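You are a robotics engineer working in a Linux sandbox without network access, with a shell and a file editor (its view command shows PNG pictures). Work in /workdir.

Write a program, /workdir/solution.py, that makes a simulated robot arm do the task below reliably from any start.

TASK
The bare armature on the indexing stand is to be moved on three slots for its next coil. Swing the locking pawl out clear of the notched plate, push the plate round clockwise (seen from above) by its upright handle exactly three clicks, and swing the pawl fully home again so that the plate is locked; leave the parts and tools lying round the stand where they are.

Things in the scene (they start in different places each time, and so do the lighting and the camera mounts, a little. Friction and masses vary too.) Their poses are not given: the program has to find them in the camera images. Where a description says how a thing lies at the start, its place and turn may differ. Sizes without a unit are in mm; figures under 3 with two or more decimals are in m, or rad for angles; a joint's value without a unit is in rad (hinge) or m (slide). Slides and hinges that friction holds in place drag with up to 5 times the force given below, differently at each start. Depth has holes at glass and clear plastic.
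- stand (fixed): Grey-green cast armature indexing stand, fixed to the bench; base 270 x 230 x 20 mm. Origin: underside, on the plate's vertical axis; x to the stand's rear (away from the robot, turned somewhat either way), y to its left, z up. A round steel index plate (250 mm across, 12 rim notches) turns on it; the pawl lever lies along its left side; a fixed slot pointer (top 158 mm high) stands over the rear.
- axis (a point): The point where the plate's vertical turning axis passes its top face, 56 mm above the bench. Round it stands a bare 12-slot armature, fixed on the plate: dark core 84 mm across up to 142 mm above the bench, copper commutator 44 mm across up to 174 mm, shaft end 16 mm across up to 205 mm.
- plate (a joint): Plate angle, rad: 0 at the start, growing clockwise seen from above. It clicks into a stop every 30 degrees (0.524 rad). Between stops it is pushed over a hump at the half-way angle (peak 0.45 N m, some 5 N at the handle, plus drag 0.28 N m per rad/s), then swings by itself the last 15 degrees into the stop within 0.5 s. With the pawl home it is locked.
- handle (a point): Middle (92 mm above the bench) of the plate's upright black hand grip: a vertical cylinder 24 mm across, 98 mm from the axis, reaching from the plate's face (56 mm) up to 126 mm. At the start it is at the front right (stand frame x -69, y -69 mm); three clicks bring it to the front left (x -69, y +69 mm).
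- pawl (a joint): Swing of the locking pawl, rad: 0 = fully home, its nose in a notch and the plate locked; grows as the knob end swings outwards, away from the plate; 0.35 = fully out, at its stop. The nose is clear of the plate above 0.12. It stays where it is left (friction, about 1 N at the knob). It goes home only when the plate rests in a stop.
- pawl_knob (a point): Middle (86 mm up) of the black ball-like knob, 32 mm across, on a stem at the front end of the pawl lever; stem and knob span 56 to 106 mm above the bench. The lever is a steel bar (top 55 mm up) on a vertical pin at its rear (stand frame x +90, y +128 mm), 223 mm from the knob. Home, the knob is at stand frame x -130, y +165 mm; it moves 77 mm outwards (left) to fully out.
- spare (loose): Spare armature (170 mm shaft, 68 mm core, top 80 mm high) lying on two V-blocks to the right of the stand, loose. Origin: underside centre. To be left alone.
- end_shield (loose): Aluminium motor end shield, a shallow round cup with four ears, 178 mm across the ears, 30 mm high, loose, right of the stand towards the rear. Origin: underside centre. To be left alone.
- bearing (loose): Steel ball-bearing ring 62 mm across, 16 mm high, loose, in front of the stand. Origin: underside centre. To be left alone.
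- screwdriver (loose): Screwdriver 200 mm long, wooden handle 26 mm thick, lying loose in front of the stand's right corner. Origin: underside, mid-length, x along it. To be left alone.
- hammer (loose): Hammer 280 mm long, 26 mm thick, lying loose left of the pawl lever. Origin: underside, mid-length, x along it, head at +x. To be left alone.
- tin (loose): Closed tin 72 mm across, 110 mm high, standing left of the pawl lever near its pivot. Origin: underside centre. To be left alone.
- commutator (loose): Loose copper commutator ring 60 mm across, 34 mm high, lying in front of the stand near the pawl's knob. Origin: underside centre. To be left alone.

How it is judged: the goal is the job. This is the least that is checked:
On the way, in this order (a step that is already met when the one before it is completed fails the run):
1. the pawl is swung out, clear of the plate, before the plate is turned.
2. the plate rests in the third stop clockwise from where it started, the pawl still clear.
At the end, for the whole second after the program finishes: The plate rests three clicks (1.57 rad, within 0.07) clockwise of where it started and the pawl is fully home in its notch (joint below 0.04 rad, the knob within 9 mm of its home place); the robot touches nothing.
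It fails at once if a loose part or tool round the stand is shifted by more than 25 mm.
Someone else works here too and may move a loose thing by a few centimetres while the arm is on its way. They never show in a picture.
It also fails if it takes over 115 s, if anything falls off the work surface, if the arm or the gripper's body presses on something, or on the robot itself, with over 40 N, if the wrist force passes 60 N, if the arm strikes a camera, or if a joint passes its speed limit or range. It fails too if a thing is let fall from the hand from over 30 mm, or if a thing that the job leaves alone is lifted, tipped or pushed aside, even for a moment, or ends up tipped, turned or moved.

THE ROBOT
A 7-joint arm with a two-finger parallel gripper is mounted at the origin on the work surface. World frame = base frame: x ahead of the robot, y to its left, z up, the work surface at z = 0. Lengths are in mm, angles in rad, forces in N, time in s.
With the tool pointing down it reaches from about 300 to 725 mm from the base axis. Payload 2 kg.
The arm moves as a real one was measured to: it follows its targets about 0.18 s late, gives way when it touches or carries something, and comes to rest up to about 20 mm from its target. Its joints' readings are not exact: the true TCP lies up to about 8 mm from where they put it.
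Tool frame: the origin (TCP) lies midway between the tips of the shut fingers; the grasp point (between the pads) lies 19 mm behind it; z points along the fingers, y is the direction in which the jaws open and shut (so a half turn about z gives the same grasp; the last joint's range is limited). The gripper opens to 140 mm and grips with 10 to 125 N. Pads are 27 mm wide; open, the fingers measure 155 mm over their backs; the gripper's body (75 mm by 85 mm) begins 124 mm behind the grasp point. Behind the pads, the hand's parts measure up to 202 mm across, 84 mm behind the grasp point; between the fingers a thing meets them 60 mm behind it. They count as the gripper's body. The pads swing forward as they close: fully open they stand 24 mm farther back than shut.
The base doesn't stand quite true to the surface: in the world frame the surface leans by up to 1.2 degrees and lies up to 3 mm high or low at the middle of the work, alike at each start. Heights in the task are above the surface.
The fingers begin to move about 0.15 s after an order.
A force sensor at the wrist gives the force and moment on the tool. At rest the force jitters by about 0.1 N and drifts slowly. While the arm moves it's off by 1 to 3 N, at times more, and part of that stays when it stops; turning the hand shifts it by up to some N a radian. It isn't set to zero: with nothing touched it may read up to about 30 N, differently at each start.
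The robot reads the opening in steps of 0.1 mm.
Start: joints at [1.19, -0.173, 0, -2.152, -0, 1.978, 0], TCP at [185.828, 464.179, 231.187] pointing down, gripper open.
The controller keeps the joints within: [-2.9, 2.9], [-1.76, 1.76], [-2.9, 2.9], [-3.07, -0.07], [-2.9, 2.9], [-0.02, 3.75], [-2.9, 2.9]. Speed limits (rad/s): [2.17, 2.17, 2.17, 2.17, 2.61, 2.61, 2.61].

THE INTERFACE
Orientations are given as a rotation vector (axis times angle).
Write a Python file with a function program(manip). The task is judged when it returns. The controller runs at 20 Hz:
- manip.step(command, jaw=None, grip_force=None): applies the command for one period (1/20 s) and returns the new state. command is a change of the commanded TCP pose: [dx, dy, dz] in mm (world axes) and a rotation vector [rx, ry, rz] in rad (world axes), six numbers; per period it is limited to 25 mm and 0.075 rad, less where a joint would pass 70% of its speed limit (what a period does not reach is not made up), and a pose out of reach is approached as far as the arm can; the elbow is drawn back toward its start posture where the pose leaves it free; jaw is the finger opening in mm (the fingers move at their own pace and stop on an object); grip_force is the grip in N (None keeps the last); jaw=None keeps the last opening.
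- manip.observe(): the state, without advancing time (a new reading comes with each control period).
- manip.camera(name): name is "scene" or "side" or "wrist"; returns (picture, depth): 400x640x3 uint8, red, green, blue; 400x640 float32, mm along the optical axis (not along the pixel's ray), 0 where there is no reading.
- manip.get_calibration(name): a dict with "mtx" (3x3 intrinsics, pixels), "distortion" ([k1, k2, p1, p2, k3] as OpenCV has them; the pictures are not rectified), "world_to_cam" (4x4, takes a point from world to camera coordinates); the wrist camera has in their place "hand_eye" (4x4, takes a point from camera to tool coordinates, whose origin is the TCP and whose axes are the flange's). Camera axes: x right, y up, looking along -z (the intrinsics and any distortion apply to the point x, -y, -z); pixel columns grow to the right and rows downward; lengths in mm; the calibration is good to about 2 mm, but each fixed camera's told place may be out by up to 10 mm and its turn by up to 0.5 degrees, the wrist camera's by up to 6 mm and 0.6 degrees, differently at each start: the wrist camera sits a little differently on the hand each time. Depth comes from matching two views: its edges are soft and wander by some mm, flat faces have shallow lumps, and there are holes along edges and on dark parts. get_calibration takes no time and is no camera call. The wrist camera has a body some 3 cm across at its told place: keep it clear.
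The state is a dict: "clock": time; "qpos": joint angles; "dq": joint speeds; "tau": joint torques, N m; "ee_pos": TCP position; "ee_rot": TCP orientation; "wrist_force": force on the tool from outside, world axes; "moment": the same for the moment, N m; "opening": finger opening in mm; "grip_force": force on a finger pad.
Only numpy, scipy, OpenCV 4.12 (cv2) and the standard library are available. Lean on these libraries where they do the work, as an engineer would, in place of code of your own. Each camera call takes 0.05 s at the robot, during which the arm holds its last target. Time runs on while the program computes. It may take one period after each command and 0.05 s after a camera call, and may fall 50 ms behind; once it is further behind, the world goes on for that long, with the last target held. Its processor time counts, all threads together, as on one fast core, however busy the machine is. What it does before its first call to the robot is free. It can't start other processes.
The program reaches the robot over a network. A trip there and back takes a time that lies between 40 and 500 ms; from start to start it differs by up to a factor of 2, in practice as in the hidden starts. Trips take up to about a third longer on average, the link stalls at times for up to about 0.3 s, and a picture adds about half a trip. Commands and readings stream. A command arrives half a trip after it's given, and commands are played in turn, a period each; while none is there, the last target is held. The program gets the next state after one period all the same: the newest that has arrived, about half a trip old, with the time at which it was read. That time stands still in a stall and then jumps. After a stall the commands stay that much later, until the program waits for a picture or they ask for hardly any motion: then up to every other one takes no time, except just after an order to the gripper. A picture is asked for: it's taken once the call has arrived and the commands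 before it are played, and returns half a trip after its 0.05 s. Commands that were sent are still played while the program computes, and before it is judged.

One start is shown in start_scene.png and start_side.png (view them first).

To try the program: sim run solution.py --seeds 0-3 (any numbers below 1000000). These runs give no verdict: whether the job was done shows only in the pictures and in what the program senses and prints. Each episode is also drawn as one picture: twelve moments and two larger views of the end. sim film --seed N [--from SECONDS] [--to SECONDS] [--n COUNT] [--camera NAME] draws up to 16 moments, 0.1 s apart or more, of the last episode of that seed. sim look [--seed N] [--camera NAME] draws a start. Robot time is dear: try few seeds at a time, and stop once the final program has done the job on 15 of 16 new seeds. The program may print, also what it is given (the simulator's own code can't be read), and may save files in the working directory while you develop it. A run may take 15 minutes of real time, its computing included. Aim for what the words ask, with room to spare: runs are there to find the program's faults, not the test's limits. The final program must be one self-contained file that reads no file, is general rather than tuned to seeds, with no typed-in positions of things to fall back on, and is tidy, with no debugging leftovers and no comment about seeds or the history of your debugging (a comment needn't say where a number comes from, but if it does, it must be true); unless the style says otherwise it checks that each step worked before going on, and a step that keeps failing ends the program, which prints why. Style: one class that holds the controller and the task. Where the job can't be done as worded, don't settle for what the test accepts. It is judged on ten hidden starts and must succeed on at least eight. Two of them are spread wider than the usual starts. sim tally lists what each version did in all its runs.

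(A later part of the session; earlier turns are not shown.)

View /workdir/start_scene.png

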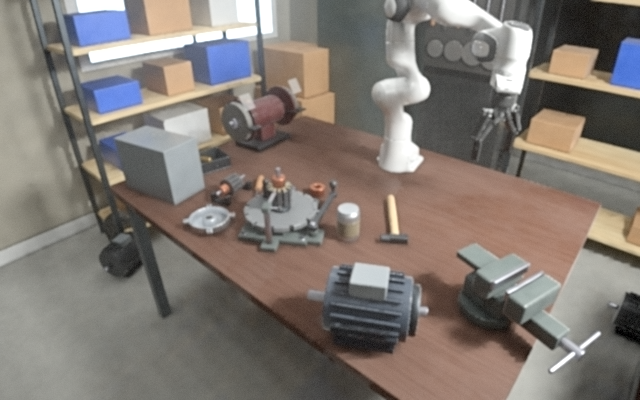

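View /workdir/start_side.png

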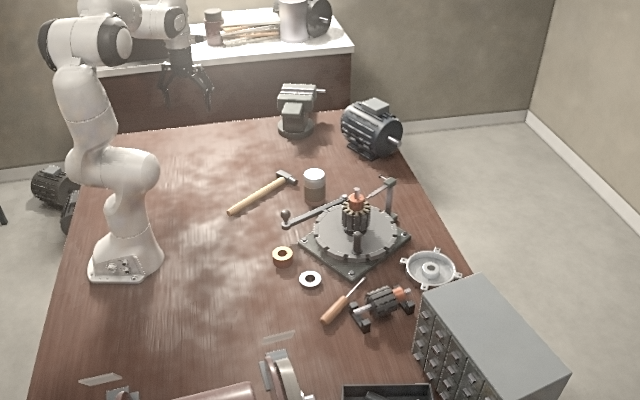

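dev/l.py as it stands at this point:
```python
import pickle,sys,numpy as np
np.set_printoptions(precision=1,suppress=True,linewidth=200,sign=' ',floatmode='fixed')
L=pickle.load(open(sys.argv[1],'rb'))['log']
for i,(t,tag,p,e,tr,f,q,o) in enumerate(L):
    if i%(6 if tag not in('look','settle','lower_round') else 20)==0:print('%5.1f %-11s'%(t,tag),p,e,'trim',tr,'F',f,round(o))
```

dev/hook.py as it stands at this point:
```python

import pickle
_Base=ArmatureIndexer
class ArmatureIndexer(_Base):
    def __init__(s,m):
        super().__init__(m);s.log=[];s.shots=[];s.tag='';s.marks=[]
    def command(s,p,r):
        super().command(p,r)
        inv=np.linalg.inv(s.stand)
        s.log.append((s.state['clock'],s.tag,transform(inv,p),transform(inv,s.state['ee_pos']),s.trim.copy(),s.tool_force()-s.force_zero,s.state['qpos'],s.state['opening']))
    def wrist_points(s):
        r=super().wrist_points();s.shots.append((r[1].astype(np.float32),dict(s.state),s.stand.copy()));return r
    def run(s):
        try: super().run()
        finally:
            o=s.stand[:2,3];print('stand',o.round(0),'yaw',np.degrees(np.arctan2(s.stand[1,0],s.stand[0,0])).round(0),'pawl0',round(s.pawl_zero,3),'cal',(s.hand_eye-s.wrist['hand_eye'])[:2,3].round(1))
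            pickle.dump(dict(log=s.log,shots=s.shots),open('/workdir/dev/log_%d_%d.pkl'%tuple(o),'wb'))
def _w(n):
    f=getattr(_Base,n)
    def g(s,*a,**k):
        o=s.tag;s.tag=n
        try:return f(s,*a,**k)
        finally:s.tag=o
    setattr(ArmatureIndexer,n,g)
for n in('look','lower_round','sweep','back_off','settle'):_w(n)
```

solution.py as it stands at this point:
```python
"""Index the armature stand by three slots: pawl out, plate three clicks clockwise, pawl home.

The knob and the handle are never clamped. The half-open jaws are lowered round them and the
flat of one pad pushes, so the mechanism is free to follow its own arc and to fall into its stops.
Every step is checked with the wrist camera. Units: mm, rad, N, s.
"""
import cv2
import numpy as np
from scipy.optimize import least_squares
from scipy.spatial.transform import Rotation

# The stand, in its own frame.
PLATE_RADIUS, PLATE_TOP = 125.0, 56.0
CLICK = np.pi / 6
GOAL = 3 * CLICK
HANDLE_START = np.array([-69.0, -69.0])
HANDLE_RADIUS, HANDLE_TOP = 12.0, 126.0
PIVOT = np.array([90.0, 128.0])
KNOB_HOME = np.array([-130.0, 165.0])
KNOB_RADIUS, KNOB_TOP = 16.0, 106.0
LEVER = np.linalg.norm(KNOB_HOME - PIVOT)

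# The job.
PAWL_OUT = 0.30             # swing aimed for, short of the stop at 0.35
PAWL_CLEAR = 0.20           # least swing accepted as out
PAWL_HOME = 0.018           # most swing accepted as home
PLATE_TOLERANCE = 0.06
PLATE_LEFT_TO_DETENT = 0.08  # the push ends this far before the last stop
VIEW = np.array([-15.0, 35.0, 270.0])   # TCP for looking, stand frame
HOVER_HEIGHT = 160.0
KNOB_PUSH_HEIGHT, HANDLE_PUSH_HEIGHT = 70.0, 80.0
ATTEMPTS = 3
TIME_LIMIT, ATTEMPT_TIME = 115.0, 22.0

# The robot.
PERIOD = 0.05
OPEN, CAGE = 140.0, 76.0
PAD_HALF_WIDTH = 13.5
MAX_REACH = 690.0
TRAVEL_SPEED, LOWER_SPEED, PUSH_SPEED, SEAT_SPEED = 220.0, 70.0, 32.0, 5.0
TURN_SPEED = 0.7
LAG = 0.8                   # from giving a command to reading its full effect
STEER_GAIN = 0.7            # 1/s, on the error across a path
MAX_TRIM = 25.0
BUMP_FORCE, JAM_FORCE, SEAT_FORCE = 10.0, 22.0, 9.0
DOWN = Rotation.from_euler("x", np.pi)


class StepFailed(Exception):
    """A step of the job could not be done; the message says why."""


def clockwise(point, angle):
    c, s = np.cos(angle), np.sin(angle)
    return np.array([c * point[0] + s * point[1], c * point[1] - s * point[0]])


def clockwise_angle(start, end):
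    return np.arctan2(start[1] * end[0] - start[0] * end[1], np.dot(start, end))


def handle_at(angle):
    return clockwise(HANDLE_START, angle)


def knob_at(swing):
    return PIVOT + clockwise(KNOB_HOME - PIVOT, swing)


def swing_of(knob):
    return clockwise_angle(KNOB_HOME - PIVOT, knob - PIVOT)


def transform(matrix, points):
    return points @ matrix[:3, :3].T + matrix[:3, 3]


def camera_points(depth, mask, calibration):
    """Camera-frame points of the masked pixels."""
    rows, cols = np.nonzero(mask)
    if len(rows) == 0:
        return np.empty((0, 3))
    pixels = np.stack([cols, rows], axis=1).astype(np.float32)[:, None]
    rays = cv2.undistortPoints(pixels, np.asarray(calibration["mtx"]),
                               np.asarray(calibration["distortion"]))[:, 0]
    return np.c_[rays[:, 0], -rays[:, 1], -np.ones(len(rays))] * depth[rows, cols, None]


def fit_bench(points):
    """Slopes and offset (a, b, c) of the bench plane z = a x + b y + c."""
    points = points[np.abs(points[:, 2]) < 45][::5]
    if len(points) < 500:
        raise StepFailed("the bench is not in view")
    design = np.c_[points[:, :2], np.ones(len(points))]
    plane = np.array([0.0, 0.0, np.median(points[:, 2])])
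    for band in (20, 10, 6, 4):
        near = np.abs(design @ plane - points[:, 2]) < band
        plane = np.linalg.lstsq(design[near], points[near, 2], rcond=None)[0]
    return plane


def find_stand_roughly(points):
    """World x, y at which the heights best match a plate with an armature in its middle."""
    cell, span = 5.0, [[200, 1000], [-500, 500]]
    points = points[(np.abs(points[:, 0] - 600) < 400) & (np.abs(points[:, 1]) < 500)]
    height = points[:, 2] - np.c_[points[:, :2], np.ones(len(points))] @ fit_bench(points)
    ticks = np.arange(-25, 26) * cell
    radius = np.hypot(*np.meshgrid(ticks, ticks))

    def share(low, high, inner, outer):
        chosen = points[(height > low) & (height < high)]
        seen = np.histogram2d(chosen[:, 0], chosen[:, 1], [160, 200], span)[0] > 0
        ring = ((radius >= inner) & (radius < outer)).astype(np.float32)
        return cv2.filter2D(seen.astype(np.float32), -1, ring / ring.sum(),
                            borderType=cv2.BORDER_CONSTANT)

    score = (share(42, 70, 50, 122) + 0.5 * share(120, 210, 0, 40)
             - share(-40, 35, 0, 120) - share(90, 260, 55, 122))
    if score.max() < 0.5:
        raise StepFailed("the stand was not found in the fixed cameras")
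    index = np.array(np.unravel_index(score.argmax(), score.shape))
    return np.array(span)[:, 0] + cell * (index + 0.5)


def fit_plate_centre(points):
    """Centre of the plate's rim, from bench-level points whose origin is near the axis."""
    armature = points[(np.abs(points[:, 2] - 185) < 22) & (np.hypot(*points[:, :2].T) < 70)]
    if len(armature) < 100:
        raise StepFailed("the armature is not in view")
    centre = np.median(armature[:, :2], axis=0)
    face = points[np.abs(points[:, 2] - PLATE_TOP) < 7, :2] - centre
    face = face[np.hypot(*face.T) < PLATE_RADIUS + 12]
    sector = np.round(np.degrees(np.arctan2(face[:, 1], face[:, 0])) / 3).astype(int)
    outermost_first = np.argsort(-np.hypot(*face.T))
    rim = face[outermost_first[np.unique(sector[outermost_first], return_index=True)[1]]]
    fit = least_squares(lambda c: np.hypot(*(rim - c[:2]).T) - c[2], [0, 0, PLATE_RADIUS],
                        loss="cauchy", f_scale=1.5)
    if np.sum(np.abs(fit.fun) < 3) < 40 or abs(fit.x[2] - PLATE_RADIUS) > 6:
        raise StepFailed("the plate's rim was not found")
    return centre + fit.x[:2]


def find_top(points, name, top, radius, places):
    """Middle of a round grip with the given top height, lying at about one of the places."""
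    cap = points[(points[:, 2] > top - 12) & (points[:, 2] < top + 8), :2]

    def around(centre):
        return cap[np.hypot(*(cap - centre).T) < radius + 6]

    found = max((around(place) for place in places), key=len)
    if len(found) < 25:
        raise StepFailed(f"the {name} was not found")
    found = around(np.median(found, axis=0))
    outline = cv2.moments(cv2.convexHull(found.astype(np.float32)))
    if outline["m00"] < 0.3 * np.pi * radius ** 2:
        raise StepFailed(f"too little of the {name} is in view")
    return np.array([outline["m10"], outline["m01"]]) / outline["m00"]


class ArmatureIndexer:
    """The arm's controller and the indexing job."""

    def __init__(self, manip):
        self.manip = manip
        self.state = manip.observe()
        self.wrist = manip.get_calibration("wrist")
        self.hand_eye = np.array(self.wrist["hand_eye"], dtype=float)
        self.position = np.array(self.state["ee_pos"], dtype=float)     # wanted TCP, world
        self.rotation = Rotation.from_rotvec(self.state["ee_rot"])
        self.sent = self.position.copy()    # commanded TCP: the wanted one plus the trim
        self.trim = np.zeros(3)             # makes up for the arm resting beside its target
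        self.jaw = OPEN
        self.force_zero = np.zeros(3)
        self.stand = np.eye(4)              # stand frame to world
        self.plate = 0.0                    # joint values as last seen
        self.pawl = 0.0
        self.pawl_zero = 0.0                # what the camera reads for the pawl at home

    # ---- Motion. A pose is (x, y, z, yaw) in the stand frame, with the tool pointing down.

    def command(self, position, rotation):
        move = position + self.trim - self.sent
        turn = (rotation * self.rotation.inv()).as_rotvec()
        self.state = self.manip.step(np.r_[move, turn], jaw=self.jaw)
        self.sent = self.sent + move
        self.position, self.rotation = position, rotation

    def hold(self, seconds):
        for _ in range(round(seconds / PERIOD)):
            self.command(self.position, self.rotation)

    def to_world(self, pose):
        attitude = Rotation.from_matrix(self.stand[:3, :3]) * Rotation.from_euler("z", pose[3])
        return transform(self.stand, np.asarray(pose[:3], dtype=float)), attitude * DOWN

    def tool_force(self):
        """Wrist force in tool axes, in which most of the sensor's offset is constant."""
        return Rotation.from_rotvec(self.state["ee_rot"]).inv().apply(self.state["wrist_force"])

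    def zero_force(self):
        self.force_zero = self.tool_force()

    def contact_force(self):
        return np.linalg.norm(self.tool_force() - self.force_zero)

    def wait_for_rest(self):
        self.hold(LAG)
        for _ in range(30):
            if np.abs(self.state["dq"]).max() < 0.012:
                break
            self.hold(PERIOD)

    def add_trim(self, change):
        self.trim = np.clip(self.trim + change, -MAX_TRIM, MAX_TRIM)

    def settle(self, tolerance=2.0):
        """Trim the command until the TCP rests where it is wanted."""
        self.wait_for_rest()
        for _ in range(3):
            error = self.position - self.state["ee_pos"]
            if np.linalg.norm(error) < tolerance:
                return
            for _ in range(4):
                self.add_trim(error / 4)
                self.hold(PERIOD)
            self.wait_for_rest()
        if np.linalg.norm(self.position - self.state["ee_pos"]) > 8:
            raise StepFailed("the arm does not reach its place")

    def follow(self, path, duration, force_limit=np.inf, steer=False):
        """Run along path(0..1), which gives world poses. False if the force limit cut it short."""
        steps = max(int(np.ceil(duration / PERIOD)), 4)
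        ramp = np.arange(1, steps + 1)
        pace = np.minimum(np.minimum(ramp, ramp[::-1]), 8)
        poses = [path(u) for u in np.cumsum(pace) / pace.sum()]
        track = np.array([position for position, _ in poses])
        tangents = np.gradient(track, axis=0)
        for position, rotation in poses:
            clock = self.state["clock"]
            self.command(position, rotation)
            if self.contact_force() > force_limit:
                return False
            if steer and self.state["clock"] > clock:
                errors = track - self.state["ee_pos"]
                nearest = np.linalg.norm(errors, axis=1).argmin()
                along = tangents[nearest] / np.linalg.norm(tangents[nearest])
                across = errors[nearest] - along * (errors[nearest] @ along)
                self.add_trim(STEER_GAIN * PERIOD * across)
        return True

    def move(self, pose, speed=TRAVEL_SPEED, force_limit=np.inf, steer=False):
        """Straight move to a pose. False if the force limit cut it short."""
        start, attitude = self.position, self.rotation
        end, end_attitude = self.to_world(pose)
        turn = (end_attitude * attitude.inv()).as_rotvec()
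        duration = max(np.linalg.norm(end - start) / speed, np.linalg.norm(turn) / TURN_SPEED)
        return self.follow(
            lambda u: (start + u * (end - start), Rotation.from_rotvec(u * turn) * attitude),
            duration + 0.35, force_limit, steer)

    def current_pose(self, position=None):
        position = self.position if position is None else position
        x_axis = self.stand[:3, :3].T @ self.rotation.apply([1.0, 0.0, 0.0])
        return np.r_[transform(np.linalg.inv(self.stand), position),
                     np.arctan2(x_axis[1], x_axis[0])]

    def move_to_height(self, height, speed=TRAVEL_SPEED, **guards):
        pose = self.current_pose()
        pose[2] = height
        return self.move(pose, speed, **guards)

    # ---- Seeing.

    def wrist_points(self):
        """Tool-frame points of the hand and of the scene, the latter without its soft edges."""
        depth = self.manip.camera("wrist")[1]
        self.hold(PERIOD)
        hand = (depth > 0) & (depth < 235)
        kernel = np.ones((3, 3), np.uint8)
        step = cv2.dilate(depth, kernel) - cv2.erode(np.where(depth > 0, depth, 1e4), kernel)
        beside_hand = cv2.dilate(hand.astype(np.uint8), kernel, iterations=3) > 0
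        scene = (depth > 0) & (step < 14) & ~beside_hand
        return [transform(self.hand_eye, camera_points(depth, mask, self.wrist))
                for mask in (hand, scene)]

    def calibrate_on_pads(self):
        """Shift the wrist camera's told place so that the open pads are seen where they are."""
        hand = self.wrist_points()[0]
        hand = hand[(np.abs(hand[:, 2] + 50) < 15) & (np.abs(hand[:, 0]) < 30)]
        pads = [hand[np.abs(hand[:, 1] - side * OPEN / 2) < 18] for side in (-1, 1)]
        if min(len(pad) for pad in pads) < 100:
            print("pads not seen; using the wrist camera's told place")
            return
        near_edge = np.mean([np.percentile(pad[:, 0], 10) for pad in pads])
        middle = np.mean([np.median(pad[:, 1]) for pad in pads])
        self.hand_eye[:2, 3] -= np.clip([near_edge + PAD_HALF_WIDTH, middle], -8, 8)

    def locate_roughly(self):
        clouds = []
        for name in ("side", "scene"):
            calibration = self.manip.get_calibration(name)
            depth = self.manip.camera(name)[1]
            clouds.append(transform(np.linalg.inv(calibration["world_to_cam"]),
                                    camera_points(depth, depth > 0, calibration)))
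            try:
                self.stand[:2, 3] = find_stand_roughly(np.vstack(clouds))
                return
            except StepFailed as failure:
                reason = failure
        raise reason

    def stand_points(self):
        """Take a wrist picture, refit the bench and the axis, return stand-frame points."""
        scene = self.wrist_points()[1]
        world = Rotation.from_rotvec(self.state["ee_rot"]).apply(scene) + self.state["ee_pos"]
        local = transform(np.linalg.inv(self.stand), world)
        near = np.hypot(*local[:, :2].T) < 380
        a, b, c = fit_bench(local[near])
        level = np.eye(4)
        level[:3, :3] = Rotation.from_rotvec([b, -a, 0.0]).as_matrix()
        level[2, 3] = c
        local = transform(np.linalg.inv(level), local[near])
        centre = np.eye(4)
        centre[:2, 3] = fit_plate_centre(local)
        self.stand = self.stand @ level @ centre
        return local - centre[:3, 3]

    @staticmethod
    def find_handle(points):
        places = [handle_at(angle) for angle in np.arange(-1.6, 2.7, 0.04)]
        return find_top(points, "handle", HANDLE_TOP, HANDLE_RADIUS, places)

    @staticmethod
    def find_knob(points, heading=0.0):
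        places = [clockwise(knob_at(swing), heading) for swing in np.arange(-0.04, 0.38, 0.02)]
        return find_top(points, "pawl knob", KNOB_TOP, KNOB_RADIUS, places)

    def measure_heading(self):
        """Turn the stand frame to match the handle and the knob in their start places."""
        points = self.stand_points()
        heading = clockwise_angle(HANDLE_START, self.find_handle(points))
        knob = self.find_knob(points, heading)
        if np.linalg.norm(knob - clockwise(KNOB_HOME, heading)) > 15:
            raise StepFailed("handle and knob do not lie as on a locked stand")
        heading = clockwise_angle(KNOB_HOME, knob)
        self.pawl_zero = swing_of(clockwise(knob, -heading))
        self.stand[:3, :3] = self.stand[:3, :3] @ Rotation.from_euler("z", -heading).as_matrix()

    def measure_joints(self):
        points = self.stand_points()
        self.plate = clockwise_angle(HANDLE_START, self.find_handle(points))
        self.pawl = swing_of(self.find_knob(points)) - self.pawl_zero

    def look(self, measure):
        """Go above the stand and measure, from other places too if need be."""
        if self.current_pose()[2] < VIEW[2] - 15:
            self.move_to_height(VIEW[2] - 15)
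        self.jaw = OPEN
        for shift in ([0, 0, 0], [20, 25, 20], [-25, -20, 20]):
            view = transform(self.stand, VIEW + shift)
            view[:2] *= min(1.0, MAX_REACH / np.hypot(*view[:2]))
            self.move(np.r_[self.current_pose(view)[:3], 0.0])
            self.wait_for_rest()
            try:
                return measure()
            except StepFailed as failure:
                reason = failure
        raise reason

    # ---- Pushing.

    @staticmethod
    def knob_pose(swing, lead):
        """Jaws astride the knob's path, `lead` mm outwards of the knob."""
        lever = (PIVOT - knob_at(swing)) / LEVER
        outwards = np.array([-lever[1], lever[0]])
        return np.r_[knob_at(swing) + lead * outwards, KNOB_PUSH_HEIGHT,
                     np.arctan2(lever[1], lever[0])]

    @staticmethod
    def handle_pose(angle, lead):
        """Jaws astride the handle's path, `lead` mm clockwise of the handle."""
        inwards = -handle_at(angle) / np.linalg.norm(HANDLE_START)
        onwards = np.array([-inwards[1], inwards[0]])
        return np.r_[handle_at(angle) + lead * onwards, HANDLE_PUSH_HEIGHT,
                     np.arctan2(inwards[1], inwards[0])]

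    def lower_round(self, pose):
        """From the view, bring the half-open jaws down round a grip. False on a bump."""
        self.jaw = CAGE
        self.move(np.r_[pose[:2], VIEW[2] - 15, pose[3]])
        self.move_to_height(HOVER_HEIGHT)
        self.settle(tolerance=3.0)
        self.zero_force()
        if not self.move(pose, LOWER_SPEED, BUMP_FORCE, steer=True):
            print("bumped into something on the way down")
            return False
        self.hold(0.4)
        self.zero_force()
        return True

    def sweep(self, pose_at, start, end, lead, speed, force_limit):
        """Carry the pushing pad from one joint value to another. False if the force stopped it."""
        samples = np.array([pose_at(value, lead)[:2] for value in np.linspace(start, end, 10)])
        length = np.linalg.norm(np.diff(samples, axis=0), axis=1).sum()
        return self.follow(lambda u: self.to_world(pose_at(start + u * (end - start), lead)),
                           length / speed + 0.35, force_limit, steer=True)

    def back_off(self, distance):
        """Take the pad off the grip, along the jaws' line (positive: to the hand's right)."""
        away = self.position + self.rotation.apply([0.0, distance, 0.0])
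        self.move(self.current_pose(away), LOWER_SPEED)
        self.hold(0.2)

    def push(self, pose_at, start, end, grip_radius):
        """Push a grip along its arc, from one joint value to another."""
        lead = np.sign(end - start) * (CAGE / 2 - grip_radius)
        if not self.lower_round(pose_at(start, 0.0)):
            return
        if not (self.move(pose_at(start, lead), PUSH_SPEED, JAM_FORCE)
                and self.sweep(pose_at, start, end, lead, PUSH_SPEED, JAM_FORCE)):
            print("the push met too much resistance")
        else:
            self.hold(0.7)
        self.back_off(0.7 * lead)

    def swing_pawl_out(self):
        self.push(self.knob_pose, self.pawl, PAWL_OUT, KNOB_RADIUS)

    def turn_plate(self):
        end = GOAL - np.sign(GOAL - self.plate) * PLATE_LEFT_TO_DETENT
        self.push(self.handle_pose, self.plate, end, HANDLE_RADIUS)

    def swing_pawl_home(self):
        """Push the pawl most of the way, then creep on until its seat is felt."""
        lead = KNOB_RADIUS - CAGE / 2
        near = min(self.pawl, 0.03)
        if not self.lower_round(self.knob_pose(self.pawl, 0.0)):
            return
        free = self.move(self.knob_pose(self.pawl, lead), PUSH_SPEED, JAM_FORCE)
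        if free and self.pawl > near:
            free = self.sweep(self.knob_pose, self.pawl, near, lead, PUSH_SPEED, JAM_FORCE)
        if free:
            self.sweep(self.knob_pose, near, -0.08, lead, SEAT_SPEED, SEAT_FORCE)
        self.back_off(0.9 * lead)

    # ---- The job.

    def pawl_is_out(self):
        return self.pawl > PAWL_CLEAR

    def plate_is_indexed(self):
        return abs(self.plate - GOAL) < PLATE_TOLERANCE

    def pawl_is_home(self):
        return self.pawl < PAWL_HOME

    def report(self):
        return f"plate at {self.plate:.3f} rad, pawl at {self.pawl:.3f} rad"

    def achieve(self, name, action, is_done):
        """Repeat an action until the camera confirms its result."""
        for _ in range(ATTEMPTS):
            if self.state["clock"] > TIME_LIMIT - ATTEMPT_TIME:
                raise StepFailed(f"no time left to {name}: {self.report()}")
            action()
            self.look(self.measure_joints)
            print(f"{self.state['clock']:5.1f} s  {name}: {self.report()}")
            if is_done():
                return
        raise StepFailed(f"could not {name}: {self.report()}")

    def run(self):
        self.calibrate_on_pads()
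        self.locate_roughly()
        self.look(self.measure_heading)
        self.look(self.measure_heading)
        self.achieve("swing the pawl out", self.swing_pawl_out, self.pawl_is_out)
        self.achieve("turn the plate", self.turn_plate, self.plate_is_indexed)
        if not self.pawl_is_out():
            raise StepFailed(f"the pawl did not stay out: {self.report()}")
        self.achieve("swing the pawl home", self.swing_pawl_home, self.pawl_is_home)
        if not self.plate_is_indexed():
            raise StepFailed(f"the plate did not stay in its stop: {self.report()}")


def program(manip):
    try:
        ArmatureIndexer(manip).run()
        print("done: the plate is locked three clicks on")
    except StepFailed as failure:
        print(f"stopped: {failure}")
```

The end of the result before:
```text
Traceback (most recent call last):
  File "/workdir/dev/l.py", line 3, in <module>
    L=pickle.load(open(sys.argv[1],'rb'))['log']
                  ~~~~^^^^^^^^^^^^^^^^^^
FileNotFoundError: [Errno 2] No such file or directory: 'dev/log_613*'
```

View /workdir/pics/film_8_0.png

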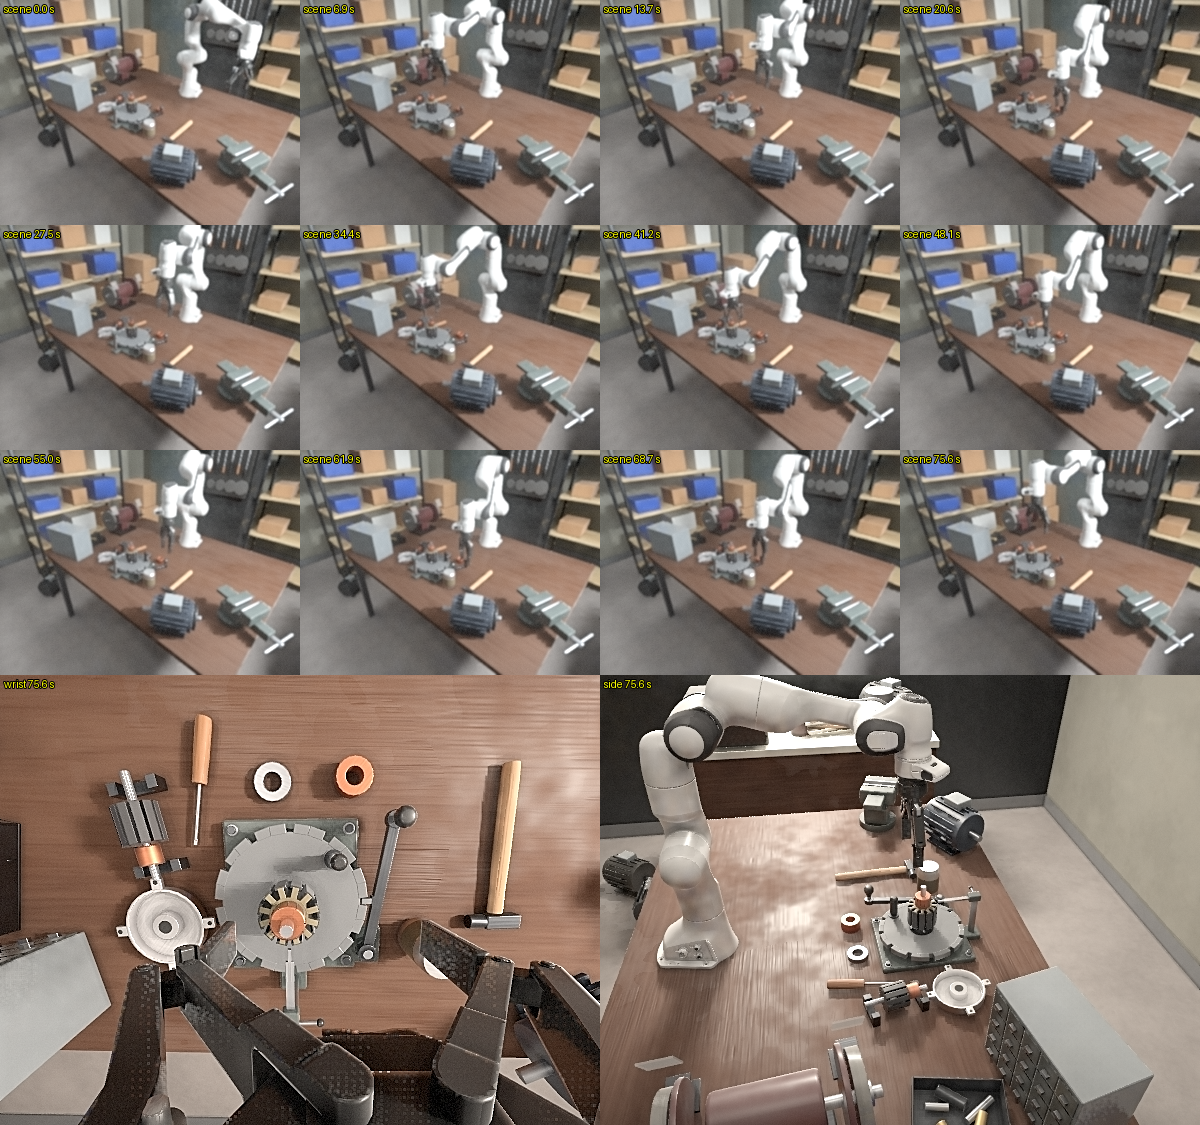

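```bash
cd /workdir; ls dev/log*; python3 dev/l.py dev/log_612*
```

```text
dev/log_612_-82.pkl
dev/log_628_-63.pkl
  0.5             [ 185.6  463.5  228.0] [ 185.6  463.5  228.0] trim [ 0.0  0.0  0.0] F [ 10.6   0.9  15.4] 140
  2.2 look        [-372.6  480.8  256.7] [-415.8  538.9  235.1] trim [ 0.0  0.0  0.0] F [10.0 -0.4 15.7] 140
  3.3 look        [-236.4  311.0  261.7] [-318.2  429.3  256.5] trim [ 0.0  0.0  0.0] F [ 11.2   0.9  14.5] 140
  4.3 look        [-100.2  141.2  266.8] [-193.1  253.3  259.2] trim [ 0.0  0.0  0.0] F [ 11.6   0.1  14.2] 140
  5.3 look        [-15.0  35.0 270.0] [-68.7  93.4 265.3] trim [ 0.0  0.0  0.0] F [11.8 -0.6 15.6] 140
  6.3 look        [-15.0  35.0 270.0] [-16.3  34.7 265.9] trim [ 0.0  0.0  0.0] F [10.6 -3.6 15.6] 140
  7.3 look        [-15.0  35.0 270.0] [-15.8  36.0 265.5] trim [ 0.0  0.0  0.0] F [10.7 -3.6 15.9] 140
  9.1 look        [-15.0  35.0 270.0] [-18.7  43.9 259.3] trim [ 0.0  0.0  0.0] F [ 9.9 -2.8 15.2] 140
 10.1 look        [-15.0  35.0 270.0] [-14.5  40.8 264.8] trim [ 0.0  0.0  0.0] F [10.7 -2.8 15.7] 140
 11.9 lower_round [-15.4  36.5 269.9] [-13.9  42.0 264.7] trim [ 0.0  0.0  0.0] F [10.5 -3.3 15.6] 140
 12.9 lower_round [-127.3  162.0  255.4] [-42.4  82.5 261.4] trim [ 0.0  0.0  0.0] F [11.7 -1.4 16.2] 76
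 13.9 settle      [-130.0  165.0  160.0] [-129.4  166.8  241.3] trim [ 0.0  0.0  0.0] F [ 9.9 -3.2 14.3] 76
 14.9 settle      [-130.0  165.0  160.0] [-133.6  167.6  158.3] trim [ 0.0  0.0  0.0] F [10.6 -3.5 15.7] 76
 15.9 settle      [-130.0  165.0  160.0] [-133.6  168.3  158.4] trim [ 0.0  0.0  0.0] F [10.7 -3.5 15.6] 76
 16.9 settle      [-130.0  165.0  160.0] [-133.3  167.2  158.4] trim [ 3.8 -3.3  1.7] F [11.3 -3.2 15.6] 76
 18.0 settle      [-130.0  165.0  160.0] [-131.7  164.9  159.4] trim [ 6.5 -3.1  3.3] F [10.4 -4.0 15.2] 76
 19.0 lower_round [-130.0  165.0  116.7] [-130.8  164.9  159.6] trim [ 7.1 -3.1  3.3] F [-0.0  0.1 -0.3] 76
 19.9 lower_round [-130.0  165.0   70.0] [-126.6  165.1  100.8] trim [ 5.6 -3.2  3.3] F [-0.3  0.4 -0.0] 76
 20.2             [-129.8  166.2   70.0] [-127.5  164.9   80.8] trim [ 5.6 -3.2  3.3] F [-1.1  0.4 -0.8] 76
 20.6             [-128.6  173.5   70.0] [-128.1  165.0   74.2] trim [ 5.6 -3.2  3.3] F [-0.1 -0.1 -1.2] 76
 20.9             [-127.0  182.6   70.0] [-128.0  165.6   74.3] trim [ 5.6 -3.2  3.3] F [-0.6  0.3 -0.6] 76
 21.3             [-126.4  186.7   70.0] [-128.5  172.0   74.5] trim [ 5.6 -3.2  3.3] F [ 0.2 -0.0 -1.4] 76
 21.6 sweep       [-125.2  190.6   70.0] [-129.0  178.7   74.4] trim [ 5.4 -3.2  2.5] F [-0.9 -0.3 -0.6] 76
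 21.8 sweep       [-122.5  199.4   70.0] [-129.5  183.2   73.9] trim [ 5.7 -3.2  1.6] F [-0.3 -0.4 -1.0] 76
 22.1 sweep       [-119.3  208.2   70.0] [-129.5  185.7   73.1] trim [ 6.2 -3.4  0.9] F [-0.6  0.0 -0.6] 76
 22.4 sweep       [-115.8  216.9   70.0] [-127.8  193.9   72.2] trim [ 6.6 -3.4  0.6] F [-0.8 -0.7 -1.2] 76
 22.8 sweep       [-111.9  225.5   70.0] [-125.9  194.4   71.8] trim [ 7.2 -3.6  0.2] F [-2.4  3.6 -3.7] 76
 23.0 sweep       [-107.6  233.8   70.0] [-123.9  198.7   71.8] trim [ 7.4 -3.7 -0.2] F [-4.0  4.3 -4.4] 76
 23.3 sweep       [-103.0  242.0   70.0] [-120.2  209.9   71.9] trim [ 7.6 -3.7 -0.5] F [-3.4  3.4 -5.2] 76
 23.6 sweep       [-99.7 247.5  70.0] [-117.5  216.5   71.7] trim [ 7.9 -3.8 -0.8] F [-2.9  3.3 -4.5] 76
 23.9             [-99.3 248.0  70.0] [-112.3  226.2   70.7] trim [ 8.0 -3.9 -1.0] F [-3.0  3.9 -4.2] 76
 24.1             [-99.3 248.0  70.0] [-110.3  230.0   70.5] trim [ 8.0 -3.9 -1.0] F [-4.2  3.2 -3.7] 76
 24.5 back_off    [-99.8 247.0  70.0] [-106.0  237.4   69.6] trim [ 8.0 -3.9 -1.0] F [-3.9  3.4 -4.3] 76
 24.9 back_off    [-104.6  237.5   70.0] [-105.8  237.6   69.5] trim [ 8.0 -3.9 -1.0] F [-3.8  3.2 -4.4] 76
 25.1 back_off    [-106.3  234.3   70.0] [-105.7  237.9   69.5] trim [ 8.0 -3.9 -1.0] F [-3.6  3.1 -4.3] 76
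 25.8 look        [-106.3  234.3  184.3] [-104.5  232.7   69.0] trim [ 8.0 -3.9 -1.0] F [-1.5 -1.3 -1.4] 76
 26.9 look        [-76.6 169.5 259.9] [-97.4 231.4 222.5] trim [ 8.0 -3.9 -1.0] F [-2.2 -1.9 -1.3] 76
 28.0 look        [-15.0  35.0 270.0] [-49.5 114.4 259.5] trim [ 8.0 -3.9 -1.0] F [-0.1 -0.0 -0.4] 140
 28.9 look        [-15.0  35.0 270.0] [ -8.9  30.5 265.1] trim [ 8.0 -3.9 -1.0] F [-0.5 -0.3 -1.2] 140
 29.9 look        [-15.0  35.0 270.0] [ -8.8  31.0 264.9] trim [ 8.0 -3.9 -1.0] F [-0.6 -0.2 -1.0] 140
 31.8 lower_round [-46.9 -22.4 261.5] [ -9.6  27.8 264.9] trim [ 8.0 -3.9 -1.0] F [-0.1 -0.2 -0.8] 78
 32.8 lower_round [-71.0 -66.9 218.1] [-50.7 -53.8 254.4] trim [ 8.0 -3.9 -1.0] F [ 0.1  2.7 -1.7] 76
 33.8 settle      [-71.0 -66.9 160.0] [-66.4 -71.1 167.9] trim [ 8.0 -3.9 -1.0] F [ 1.8  5.1 -1.3] 76
 34.8 settle      [-71.0 -66.9 160.0] [-66.8 -70.9 155.7] trim [ 8.0 -3.9 -1.0] F [ 0.5  3.2 -1.4] 76
 35.8 settle      [-71.0 -66.9 160.0] [-66.8 -70.6 155.7] trim [ 3.6 -0.3  3.2] F [ 0.6  3.2 -1.4] 76
 36.7 settle      [-71.0 -66.9 160.0] [-64.9 -68.5 159.1] trim [ 0.5  0.3  3.7] F [ 0.1  2.9 -1.2] 76
 37.8 settle      [-71.0 -66.9 160.0] [-70.6 -67.1 160.4] trim [-2.5  0.9  4.2] F [ 0.1  2.8 -1.4] 76
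 38.7 lower_round [-71.0 -66.9 109.6] [-73.9 -65.9 156.4] trim [-2.2  0.8  4.2] F [ 0.4 -0.3  0.1] 76
 39.8 lower_round [-71.0 -66.9  80.0] [-76.3 -65.2  93.7] trim [ 0.1  0.1  4.2] F [-0.7 -0.1  0.3] 76
 40.1             [-73.8 -64.0  80.0] [-75.6 -65.5  84.9] trim [ 0.1  0.1  4.2] F [ 0.6  0.0  0.4] 76
 40.4             [-79.9 -57.5  80.0] [-75.4 -65.5  84.8] trim [ 0.1  0.1  4.2] F [ 0.9  0.0 -0.1] 76
 40.6             [-86.1 -50.9  80.0] [-75.4 -64.6  84.6] trim [ 0.1  0.1  4.2] F [ 0.7  0.0 -0.5] 76
 40.9             [-88.8 -48.0  80.0] [-77.6 -60.7  80.8] trim [ 0.1  0.1  4.2] F [ 1.1  0.3 -0.1] 76
 41.3 sweep       [-90.7 -44.3  80.0] [-84.2 -53.7  79.0] trim [-0.4 -0.2  4.4] F [ 1.0  0.5 -0.2] 76
 41.6 sweep       [-94.4 -35.8  80.0] [-88.6 -50.3  79.9] trim [-0.5 -0.2  4.5] F [ 0.6  0.2 -0.0] 76
 41.9 sweep       [-97.4 -26.7  80.0] [-90.6 -49.3  79.7] trim [-0.2 -0.1  4.6] F [ 0.0  0.1 -0.3] 76
 42.2 sweep       [-99.5 -17.4  80.0] [-91.9 -43.8  79.5] trim [ 0.1  0.1  4.7] F [ 1.2  2.5  0.8] 76
 42.5 sweep       [-100.7   -8.0   80.0] [-92.1 -38.1  79.3] trim [ 0.1  0.1  4.8] F [-0.4  3.9  1.5] 76
 42.8 sweep       [-101.0    1.5   80.0] [-92.9 -31.7  79.3] trim [-0.3 -0.1  4.9] F [ 0.8  4.7  1.5] 76
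 43.1 sweep       [-100.4   11.0   80.0] [-96.0 -22.3  79.5] trim [-0.9 -0.3  5.1] F [-0.9  2.7 -0.1] 76
 43.4 sweep       [-98.9  20.4  80.0] [-98.4  -2.2  80.1] trim [-1.2 -0.3  5.1] F [ 0.6 -2.1  0.4] 76
 43.7 sweep       [-96.5  29.6  80.0] [-98.5   6.5  80.4] trim [-1.7 -0.4  5.1] F [ 1.0 -1.3  0.1] 76
 43.9 sweep       [-93.3  38.6  80.0] [-97.5  10.1  80.5] trim [-2.1 -0.3  5.0] F [ 1.9  0.4  1.8] 76
 44.2 sweep       [-89.3  47.2  80.0] [-95.0  16.6  80.6] trim [-2.9 -0.3  4.9] F [ 3.7  2.1  3.3] 76
 44.6 sweep       [-84.4  55.4  80.0] [-93.1  25.2  80.7] trim [-3.8 -0.1  4.7] F [ 2.8  0.9  3.3] 76
 44.9 sweep       [-78.8  63.1  80.0] [-90.7  41.5  80.8] trim [-4.6  0.1  4.6] F [-0.0 -3.3  0.4] 76
 45.2 sweep       [-72.5  70.3  80.0] [-89.4  53.3  80.9] trim [-4.4  0.0  4.4] F [-0.1 -3.2 -0.2] 76
 45.5 sweep       [-65.6  76.8  80.0] [-88.6  59.0  81.1] trim [-3.7 -0.4  4.2] F [ 0.3 -2.0  0.8] 76
 45.8 sweep       [-59.1  81.9  80.0] [-86.2  62.9  82.4] trim [-2.8 -0.9  3.9] F [ 0.4 -1.3  1.9] 76
 46.0             [-57.4  83.1  80.0] [-81.9  65.8  82.4] trim [-2.1 -1.4  3.5] F [ 0.0  0.8 -0.1] 76
 46.4             [-57.4  83.1  80.0] [-75.1  72.8  82.4] trim [-2.1 -1.4  3.5] F [-1.8 -0.8 -0.3] 76
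 46.7             [-57.4  83.1  80.0] [-69.3  81.6  82.5] trim [-2.1 -1.4  3.5] F [-2.7 -4.5  0.2] 76
 46.9 back_off    [-62.5  77.1  80.0] [-65.7  83.8  82.6] trim [-2.1 -1.4  3.5] F [-1.9 -4.5  0.2] 76
 47.2 back_off    [-69.0  69.5  80.0] [-65.6  83.0  82.5] trim [-2.1 -1.4  3.5] F [-1.9 -4.3 -0.0] 76
 47.8 look        [-69.2  69.2 100.5] [-66.1  74.0  82.3] trim [-2.1 -1.4  3.5] F [-1.6 -4.6  0.3] 76
 48.8 look        [-68.3  68.6 255.3] [-69.9  67.7 179.1] trim [-2.1 -1.4  3.5] F [-3.1 -4.4  1.0] 76
 49.8 look        [-21.8  39.3 268.1] [-59.7  58.7 260.4] trim [-2.1 -1.4  3.5] F [-0.7 -3.5  0.2] 140
 50.7 look        [-15.0  35.0 270.0] [-19.6  35.3 269.4] trim [-2.1 -1.4  3.5] F [ 0.1 -3.2 -0.5] 140
 52.5 lower_round [-76.8 141.2 260.9] [-19.5  37.6 269.6] trim [-2.1 -1.4  3.5] F [-0.1 -1.1  0.1] 93
 53.5 lower_round [-117.0  211.1  196.9] [-111.1  201.5  258.6] trim [-2.1 -1.4  3.5] F [-1.8 -3.3 -1.2] 76
 54.4 settle      [-117.0  211.1  160.0] [-121.9  208.4  166.0] trim [-2.1 -1.4  3.5] F [ 0.1 -4.6  1.4] 76
 55.5 settle      [-117.0  211.1  160.0] [-122.1  209.9  161.7] trim [-2.1 -1.4  3.5] F [-0.5 -3.9 -0.1] 76
 56.5 settle      [-117.0  211.1  160.0] [-122.3  210.8  161.9] trim [ 3.1 -0.7  1.8] F [-0.6 -3.6  0.1] 76
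 57.5 settle      [-117.0  211.1  160.0] [-120.8  211.2  162.2] trim [ 3.1 -0.7  1.8] F [-0.5 -3.7  0.1] 76
 58.5 settle      [-117.0  211.1  160.0] [-120.9  211.5  162.2] trim [ 7.0 -0.8 -0.4] F [-0.5 -3.7 -0.2] 76
 59.5 lower_round [-117.0  211.1  147.9] [-119.0  211.4  158.4] trim [ 7.4 -0.8 -0.4] F [-0.2 -0.2  0.1] 76
 60.5 lower_round [-117.0  211.1   79.1] [-112.8  212.9  124.6] trim [ 7.3 -1.4 -0.4] F [-0.7 -0.7  0.1] 76
 61.5             [-118.6  207.3   70.0] [-114.6  212.1   70.4] trim [ 6.2 -1.9 -0.4] F [-0.1  0.0 -0.5] 76
 61.8             [-122.0  198.7   70.0] [-114.5  212.1   70.3] trim [ 6.2 -1.9 -0.4] F [-0.1 -0.2 -0.2] 76
 62.0             [-124.8  191.8   70.0] [-114.4  210.7   70.1] trim [ 6.2 -1.9 -0.4] F [-0.1 -0.5 -0.4] 76
 62.4 sweep       [-125.6  189.6   70.0] [-116.1  203.2   66.9] trim [ 5.9 -1.8 -0.3] F [ 0.1 -0.6 -1.0] 76
 62.6 sweep       [-127.5  182.2   70.0] [-117.6  198.1   64.8] trim [ 5.0 -1.6  0.4] F [-0.0 -0.3 -0.5] 76
 63.0 sweep       [-129.6  172.9   70.0] [-119.2  195.5   65.0] trim [ 3.9 -1.3  1.5] F [-0.2 -0.9 -0.3] 76
 63.3 sweep       [-131.3  163.5   70.0] [-118.7  194.6   65.0] trim [ 3.0 -1.1  2.5] F [ 1.1 -4.6  1.8] 76
 63.6 sweep       [-132.6  154.2   70.0] [-119.9  188.7   64.9] trim [ 1.9 -0.8  3.5] F [ 1.1 -4.4  2.2] 76
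 63.9 sweep       [-133.1  150.0   70.0] [-122.6  178.8   64.8] trim [ 0.7 -0.5  4.6] F [ 1.5 -3.7  4.5] 76
 64.2 sweep       [-133.2  149.4   70.0] [-124.8  169.1   64.8] trim [-0.7 -0.4  5.7] F [ 1.9 -4.5  3.2] 76
 64.5 sweep       [-133.3  147.9   70.0] [-126.6  162.8   66.3] trim [-2.0 -0.3  6.6] F [ 1.9 -3.3  2.8] 76
 64.8 sweep       [-133.4  146.4   70.0] [-127.3  162.3   67.7] trim [-3.0 -0.3  7.3] F [ 2.6 -3.5  2.8] 76
 65.1 sweep       [-133.5  144.9   70.0] [-128.1  161.0   68.6] trim [-3.9 -0.2  7.6] F [ 2.2 -3.3  3.1] 76
 65.4 sweep       [-133.6  143.4   70.0] [-129.0  159.2   69.5] trim [-4.7 -0.2  7.8] F [ 2.5 -3.7  3.2] 76
 65.6 sweep       [-133.7  141.9   70.0] [-129.4  158.2   69.9] trim [-5.2 -0.1  7.9] F [ 2.5 -3.4  2.5] 76
 65.9 sweep       [-133.8  140.4   70.0] [-130.2  156.3   70.6] trim [-5.7 -0.1  7.8] F [ 2.5 -3.4  3.2] 76
 66.2 sweep       [-133.9  139.0   70.0] [-130.7  154.8   70.9] trim [-6.1 -0.1  7.7] F [ 2.6 -3.1  2.8] 76
 66.6 sweep       [-134.0  137.5   70.0] [-131.1  153.0   71.1] trim [-6.5 -0.1  7.4] F [ 3.2 -3.2  3.2] 76
 66.9 sweep       [-134.0  136.0   70.0] [-131.4  151.4   71.3] trim [-6.8 -0.0  7.2] F [ 3.1 -3.4  3.3] 76
 67.2 sweep       [-134.1  134.5   70.0] [-131.8  149.6   71.4] trim [-7.1 -0.0  6.9] F [ 3.1 -3.4  2.5] 76
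 67.4 sweep       [-134.1  133.0   70.0] [-131.8  149.1   71.5] trim [-7.3 -0.0  6.6] F [ 3.3 -4.0  2.8] 76
 67.7 sweep       [-134.1  131.5   70.0] [-131.6  149.0   71.4] trim [-7.6  0.0  6.3] F [ 3.6 -4.5  2.7] 76
 68.1 sweep       [-134.2  130.0   70.0] [-131.2  148.9   71.4] trim [-8.0  0.0  6.0] F [ 3.3 -5.5  2.7] 76
 68.4 sweep       [-134.2  128.5   70.0] [-130.9  148.7   71.4] trim [-8.5  0.0  5.7] F [ 3.7 -5.9  2.8] 76
 68.7 sweep       [-134.2  127.0   70.0] [-130.5  148.6   71.4] trim [-9.0  0.1  5.4] F [ 3.5 -6.8  2.9] 76
 69.0 sweep       [-134.2  125.7   70.0] [-130.2  148.5   71.3] trim [-9.5  0.1  5.1] F [ 3.5 -7.8  2.9] 76
 69.2 back_off    [-133.4  134.1   70.0] [-130.0  148.5   71.3] trim [-9.5  0.1  5.1] F [ 3.7 -8.3  2.9] 76
 69.5 back_off    [-132.5  145.0   70.0] [-129.7  148.4   71.3] trim [-9.5  0.1  5.1] F [ 3.8 -8.8  3.1] 76
 70.4 look        [-132.4  145.4  173.4] [-135.1  150.6   69.7] trim [-9.5  0.1  5.1] F [ 0.3  0.6 -0.4] 76
 71.4 look        [-89.4 104.9 260.5] [-140.9  148.9  230.0] trim [-9.5  0.1  5.1] F [ 2.1 -0.6 -2.1] 76
 72.5 look        [-15.0  35.0 270.0] [-55.0  62.4 268.9] trim [-9.5  0.1  5.1] F [ 0.5  1.4  1.4] 140
```

```bash
cd /workdir; python3 - <<'E'
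s=open('solution.py').read()
def rep(a,b):
    global s
    assert s.count(a)==1,a
    s=s.replace(a,b)
def between(a,b,new):
    global s
    i=s.index(a);j=s.index(b,i);s=s[:i]+new+s[j:]
between("# The job.\nPAWL_OUT","VIEW =","""# The job. The arm gives way under load, so the pawl's pushes aim beyond its two stops.
PAWL_OUT_AIM, PAWL_HOME_AIM = 0.37, -0.18
PLATE_SHORT_OF_STOP = 0.03  # the plate falls the rest of the way by itself
PAWL_CLEAR = 0.20           # least swing accepted as out
PAWL_HOME = 0.018           # most swing accepted as home
PLATE_TOLERANCE = 0.06
""")
rep("220.0, 70.0, 32.0, 5.0","220.0, 60.0, 32.0, 10.0")
rep("10.0, 22.0, 9.0","10.0, 22.0, 10.0")
rep("STEER_GAIN = 0.7 ","STEER_GAIN = 0.8 ")
rep("TIME_LIMIT, ATTEMPT_TIME = 115.0, 22.0","TIME_LIMIT, ATTEMPT_TIME = 115.0, 21.0")
between("def swing_of(","def transform(",'''def swing_of(knob):
    """Pawl swing from the knob's distance to the axis, which no error of heading affects."""
    swings = np.linspace(-0.1, 0.45, 56)
    return np.interp(np.linalg.norm(knob), [np.linalg.norm(knob_at(s)) for s in swings], swings)


''')
rep("""        heading = clockwise_angle(KNOB_HOME, knob)
        self.pawl_zero = swing_of(clockwise(knob, -heading))
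""","""        heading = clockwise_angle(KNOB_HOME, knob)
        self.pawl_zero = swing_of(knob)
""")
between("    def contact_force(","    def wait_for_rest",'''    def contact_force(self):
        return self.tool_force() - self.force_zero

    def bumped(self):
        return np.linalg.norm(self.contact_force()) > BUMP_FORCE

    def jammed(self):
        return np.linalg.norm(self.contact_force()) > JAM_FORCE

    def seated(self):
        return abs(self.contact_force()[1]) > SEAT_FORCE or self.jammed()

''')
between("    def settle(","    def follow(",'''    def settle(self):
        """Trim the command until the TCP rests near where it is wanted."""
        for _ in range(4):
            self.wait_for_rest()
            error = self.position - self.state["ee_pos"]
            if np.linalg.norm(error) < 8:
                return
            for _ in range(5):
                self.add_trim(0.15 * error)
                self.hold(PERIOD)
        raise StepFailed("the arm does not reach its place")

''')
rep('''force_limit=np.inf, steer=False):
        """Run along path(0..1), which gives world poses. False if the force limit cut it short."""''','''stop=None, steer=False):
        """Run along path(0..1), which gives world poses. False if stop() cut it short."""''')
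rep("if self.contact_force() > force_limit:","if stop is not None and stop():")
rep('''force_limit=np.inf, steer=False):
        """Straight move to a pose. False if the force limit cut it short."""''','''stop=None, steer=False):
        """Straight move to a pose. False if stop() cut it short."""''')
rep("duration + 0.35, force_limit, steer)","duration + 0.35, stop, steer)")
rep("height, speed=TRAVEL_SPEED, **guards):","height):")
rep("return self.move(pose, speed, **guards)","self.move(pose)")
between("    def stand_points(","    @staticmethod\n    def find_handle",'''    def shift_stand(self, shift):
        self.stand[:3, 3] += self.stand[:3, :2] @ shift

    def levelled_points(self):
        """Take a wrist picture, set the stand frame on the bench, return stand-frame points."""
        scene = self.wrist_points()[1]
        world = Rotation.from_rotvec(self.state["ee_rot"]).apply(scene) + self.state["ee_pos"]
        local = transform(np.linalg.inv(self.stand), world)
        local = local[np.hypot(*local[:, :2].T) < 380]
        a, b, c = fit_bench(local)
        level = np.eye(4)
        level[:3, :3] = Rotation.from_rotvec([b, -a, 0.0]).as_matrix()
        level[2, 3] = c
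        self.stand = self.stand @ level
        return transform(np.linalg.inv(level), local)

    def stand_points(self):
        """As levelled_points, with the stand frame also centred on the plate."""
        points = self.levelled_points()
        centre = fit_plate_centre(points)
        self.shift_stand(centre)
        return points - np.r_[centre, 0.0]

    def centre_on_grip(self, grip, expected):
        """Shift the stand frame to agree with a close view of the grip under the hand."""
        try:
            self.shift_stand(find_top(self.levelled_points(), grip, [expected]) - expected)
        except StepFailed as failure:
            print(f"close view: {failure}; going by the view from above the stand")

''')
rep("def find_top(points, name, top, radius, places):\n    \"\"\"Middle of a round grip with the given top height, lying at about one of the places.\"\"\"\n","def find_top(points, grip, places):\n    \"\"\"Middle of the top of a round grip that lies at about one of the places.\"\"\"\n    name, top, radius = grip\n")
rep('find_top(points, "handle", HANDLE_TOP, HANDLE_RADIUS, places)','find_top(points, HANDLE, places)')
rep('find_top(points, "pawl knob", KNOB_TOP, KNOB_RADIUS, places)','find_top(points, KNOB, places)')
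rep('HANDLE_RADIUS, HANDLE_TOP = 12.0, 126.0','HANDLE = Grip("handle", top=126.0, radius=12.0)')
rep('KNOB_RADIUS, KNOB_TOP = 16.0, 106.0','KNOB = Grip("pawl knob", top=106.0, radius=16.0)')
rep('import cv2\n','from collections import namedtuple\n\nimport cv2\n')
rep('# The stand, in its own frame.','Grip = namedtuple("Grip", "name top radius")\n\n# The stand, in its own frame.')
rep("""        self.jaw = OPEN
        for shift""","""        self.jaw = OPEN
        self.position, self.trim = self.position + self.trim, np.zeros(3)
        for shift""")
between("    def lower_round(","    # ---- The job.",'''    def lower_round(self, grip, pose):
        """From the view, bring the half-open jaws down round a grip. False on a bump."""
        self.jaw = CAGE
        self.move(np.r_[pose[:2], VIEW[2] - 15, pose[3]])
        self.move_to_height(HOVER_HEIGHT)
        self.settle()
        self.centre_on_grip(grip, pose[:2])
        self.zero_force()
        if self.move(pose, LOWER_SPEED, self.bumped, steer=True):
            self.hold(0.4)
            if not self.bumped():
                self.zero_force()
                return True
        print(f"bumped into something on the way down to the {grip.name}")
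        return False

    def sweep(self, pose_at, start, end, lead, speed, stop):
        """Carry the pushing pad from one joint value to another. False if stop() cut it short."""
        samples = np.array([pose_at(value, lead)[:2] for value in np.linspace(start, end, 10)])
        length = np.linalg.norm(np.diff(samples, axis=0), axis=1).sum()
        return self.follow(lambda u: self.to_world(pose_at(start + u * (end - start), lead)),
                           length / speed + 0.35, stop, steer=True)

    def back_off(self, lead):
        """Take the pushing pad off the grip, counting from where the hand really is."""
        jaw_line = self.rotation.apply([0.0, 1.0, 0.0])
        held_back = (self.state["ee_pos"] - self.position) @ jaw_line
        away = self.position + (held_back + 0.8 * lead) * jaw_line
        self.move(self.current_pose(away), LOWER_SPEED)
        self.hold(0.3)

    def push(self, grip, pose_at, start, end, seat=None):
        """Push a grip from one joint value to another, then creep towards a seat if given."""
        lead = np.sign((end if seat is None else seat) - start) * (CAGE / 2 - grip.radius)
        if not self.lower_round(grip, pose_at(start, 0.0)):
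            return
        free = self.move(pose_at(start, lead), PUSH_SPEED, self.jammed, steer=True)
        if free and end != start:
            free = self.sweep(pose_at, start, end, lead, PUSH_SPEED, self.jammed)
        if not free:
            print(f"the {grip.name} resisted too much")
        elif seat is None:
            self.wait_for_rest()
        elif self.sweep(pose_at, end, seat, lead, SEAT_SPEED, self.seated):
            print(f"the seat of the {grip.name} was not felt")
        self.back_off(lead)

    def swing_pawl_out(self):
        self.push(KNOB, self.knob_pose, self.pawl, PAWL_OUT_AIM)

    def turn_plate(self):
        end = GOAL - np.sign(GOAL - self.plate) * PLATE_SHORT_OF_STOP
        self.push(HANDLE, self.handle_pose, self.plate, end)

    def swing_pawl_home(self):
        self.push(KNOB, self.knob_pose, self.pawl, min(self.pawl, 0.0), seat=PAWL_HOME_AIM)

''')
open('solution.py','w').write(s)
h=open('dev/hook.py').read()
h=h.replace("    def run(s):","""    def centre_on_grip(s,g,e):
        o=s.stand.copy();super().centre_on_grip(g,e);print('   close',g.name,(transform(np.linalg.inv(o),transform(s.stand,np.r_[e,90]))-np.r_[e,90]).round(1))
    def run(s):""").replace("%tuple(o)","%tuple(o.round())")
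open('dev/hook.py','w').write(h)
E
cat solution.py dev/hook.py > dev/run.py; rm dev/log*; sim run dev/run.py --seeds 2-5
```

```text
seed 2: ran (71.25 s)
  peaks (forces smoothed over 0.04 s; joint_speed as a share of its limit): {'wrist_N': 14.57, 'joint_speed': 0.36}
  printed:
       close pawl knob [-0.1  2.2  0.7]
     29.7 s  swing the pawl out: plate at 0.019 rad, pawl at 0.317 rad
       close handle [-1.7 -3.1  0. ]
     49.6 s  turn the plate: plate at 1.568 rad, pawl at 0.308 rad
       close pawl knob [0.4 4.5 0.8]
     69.6 s  swing the pawl home: plate at 1.572 rad, pawl at 0.017 rad
    stand [609. -81.] yaw -8.0 pawl0 -0.028 cal [-5.1  1.2]
    done: the plate is locked three clicks on
seed 3: ran (67.02 s)
  peaks (forces smoothed over 0.04 s; joint_speed as a share of its limit): {'wrist_N': 17.1, 'joint_speed': 0.36}
  printed:
       close pawl knob [1.1 3.4 2.2]
     28.0 s  swing the pawl out: plate at 0.018 rad, pawl at 0.300 rad
       close handle [-1.4 -0.4 -0.8]
     45.9 s  turn the plate: plate at 1.572 rad, pawl at 0.301 rad
       close pawl knob [0.7 2.1 2.9]
     65.5 s  swing the pawl home: plate at 1.568 rad, pawl at 0.005 rad
    stand [671. -41.] yaw 22.0 pawl0 -0.019 cal [-0.8  0.2]
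    done: the plate is locked three clicks on
seed 4: ran (69.3 s)
  peaks (forces smoothed over 0.04 s; joint_speed as a share of its limit): {'wrist_N': 9.44, 'joint_speed': 0.35}
  printed:
       close pawl knob [0.3 4.2 1.8]
     28.2 s  swing the pawl out: plate at 0.023 rad, pawl at 0.329 rad
       close handle [-2.9 -1.8 -0.6]
     47.7 s  turn the plate: plate at 1.581 rad, pawl at 0.312 rad
       close pawl knob [4.  8.5 2.3]
     67.6 s  swing the pawl home: plate at 1.573 rad, pawl at 0.000 rad
    stand [ 659. -114.] yaw -10.0 pawl0 -0.014 cal [0.6 0.2]
    done: the plate is locked three clicks on
seed 5: ran (72.04 s)
  peaks (forces smoothed over 0.04 s; joint_speed as a share of its limit): {'wrist_N': 13.34, 'joint_speed': 0.34}
  printed:
       close pawl knob [-1.3  2.9  1.1]
     28.6 s  swing the pawl out: plate at 0.011 rad, pawl at 0.321 rad
       close handle [-0.  -1.3 -0.3]
     49.0 s  turn the plate: plate at 1.574 rad, pawl at 0.316 rad
       close pawl knob [2.2 7.7 1.3]
    the seat of the pawl knob was not felt
     70.3 s  swing the pawl home: plate at 1.565 rad, pawl at -0.008 rad
    stand [613.  89.] yaw -7.0 pawl0 -0.015 cal [3.3 1.7]
    done: the plate is locked three clicks on
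seed 2 drawn, picture: /workdir/pics/film_12_2.png
seed 3 drawn, picture: /workdir/pics/film_12_3.png
seed 4 drawn, picture: /workdir/pics/film_12_4.png
seed 5 drawn, picture: /workdir/pics/film_12_5.png
4 run
```

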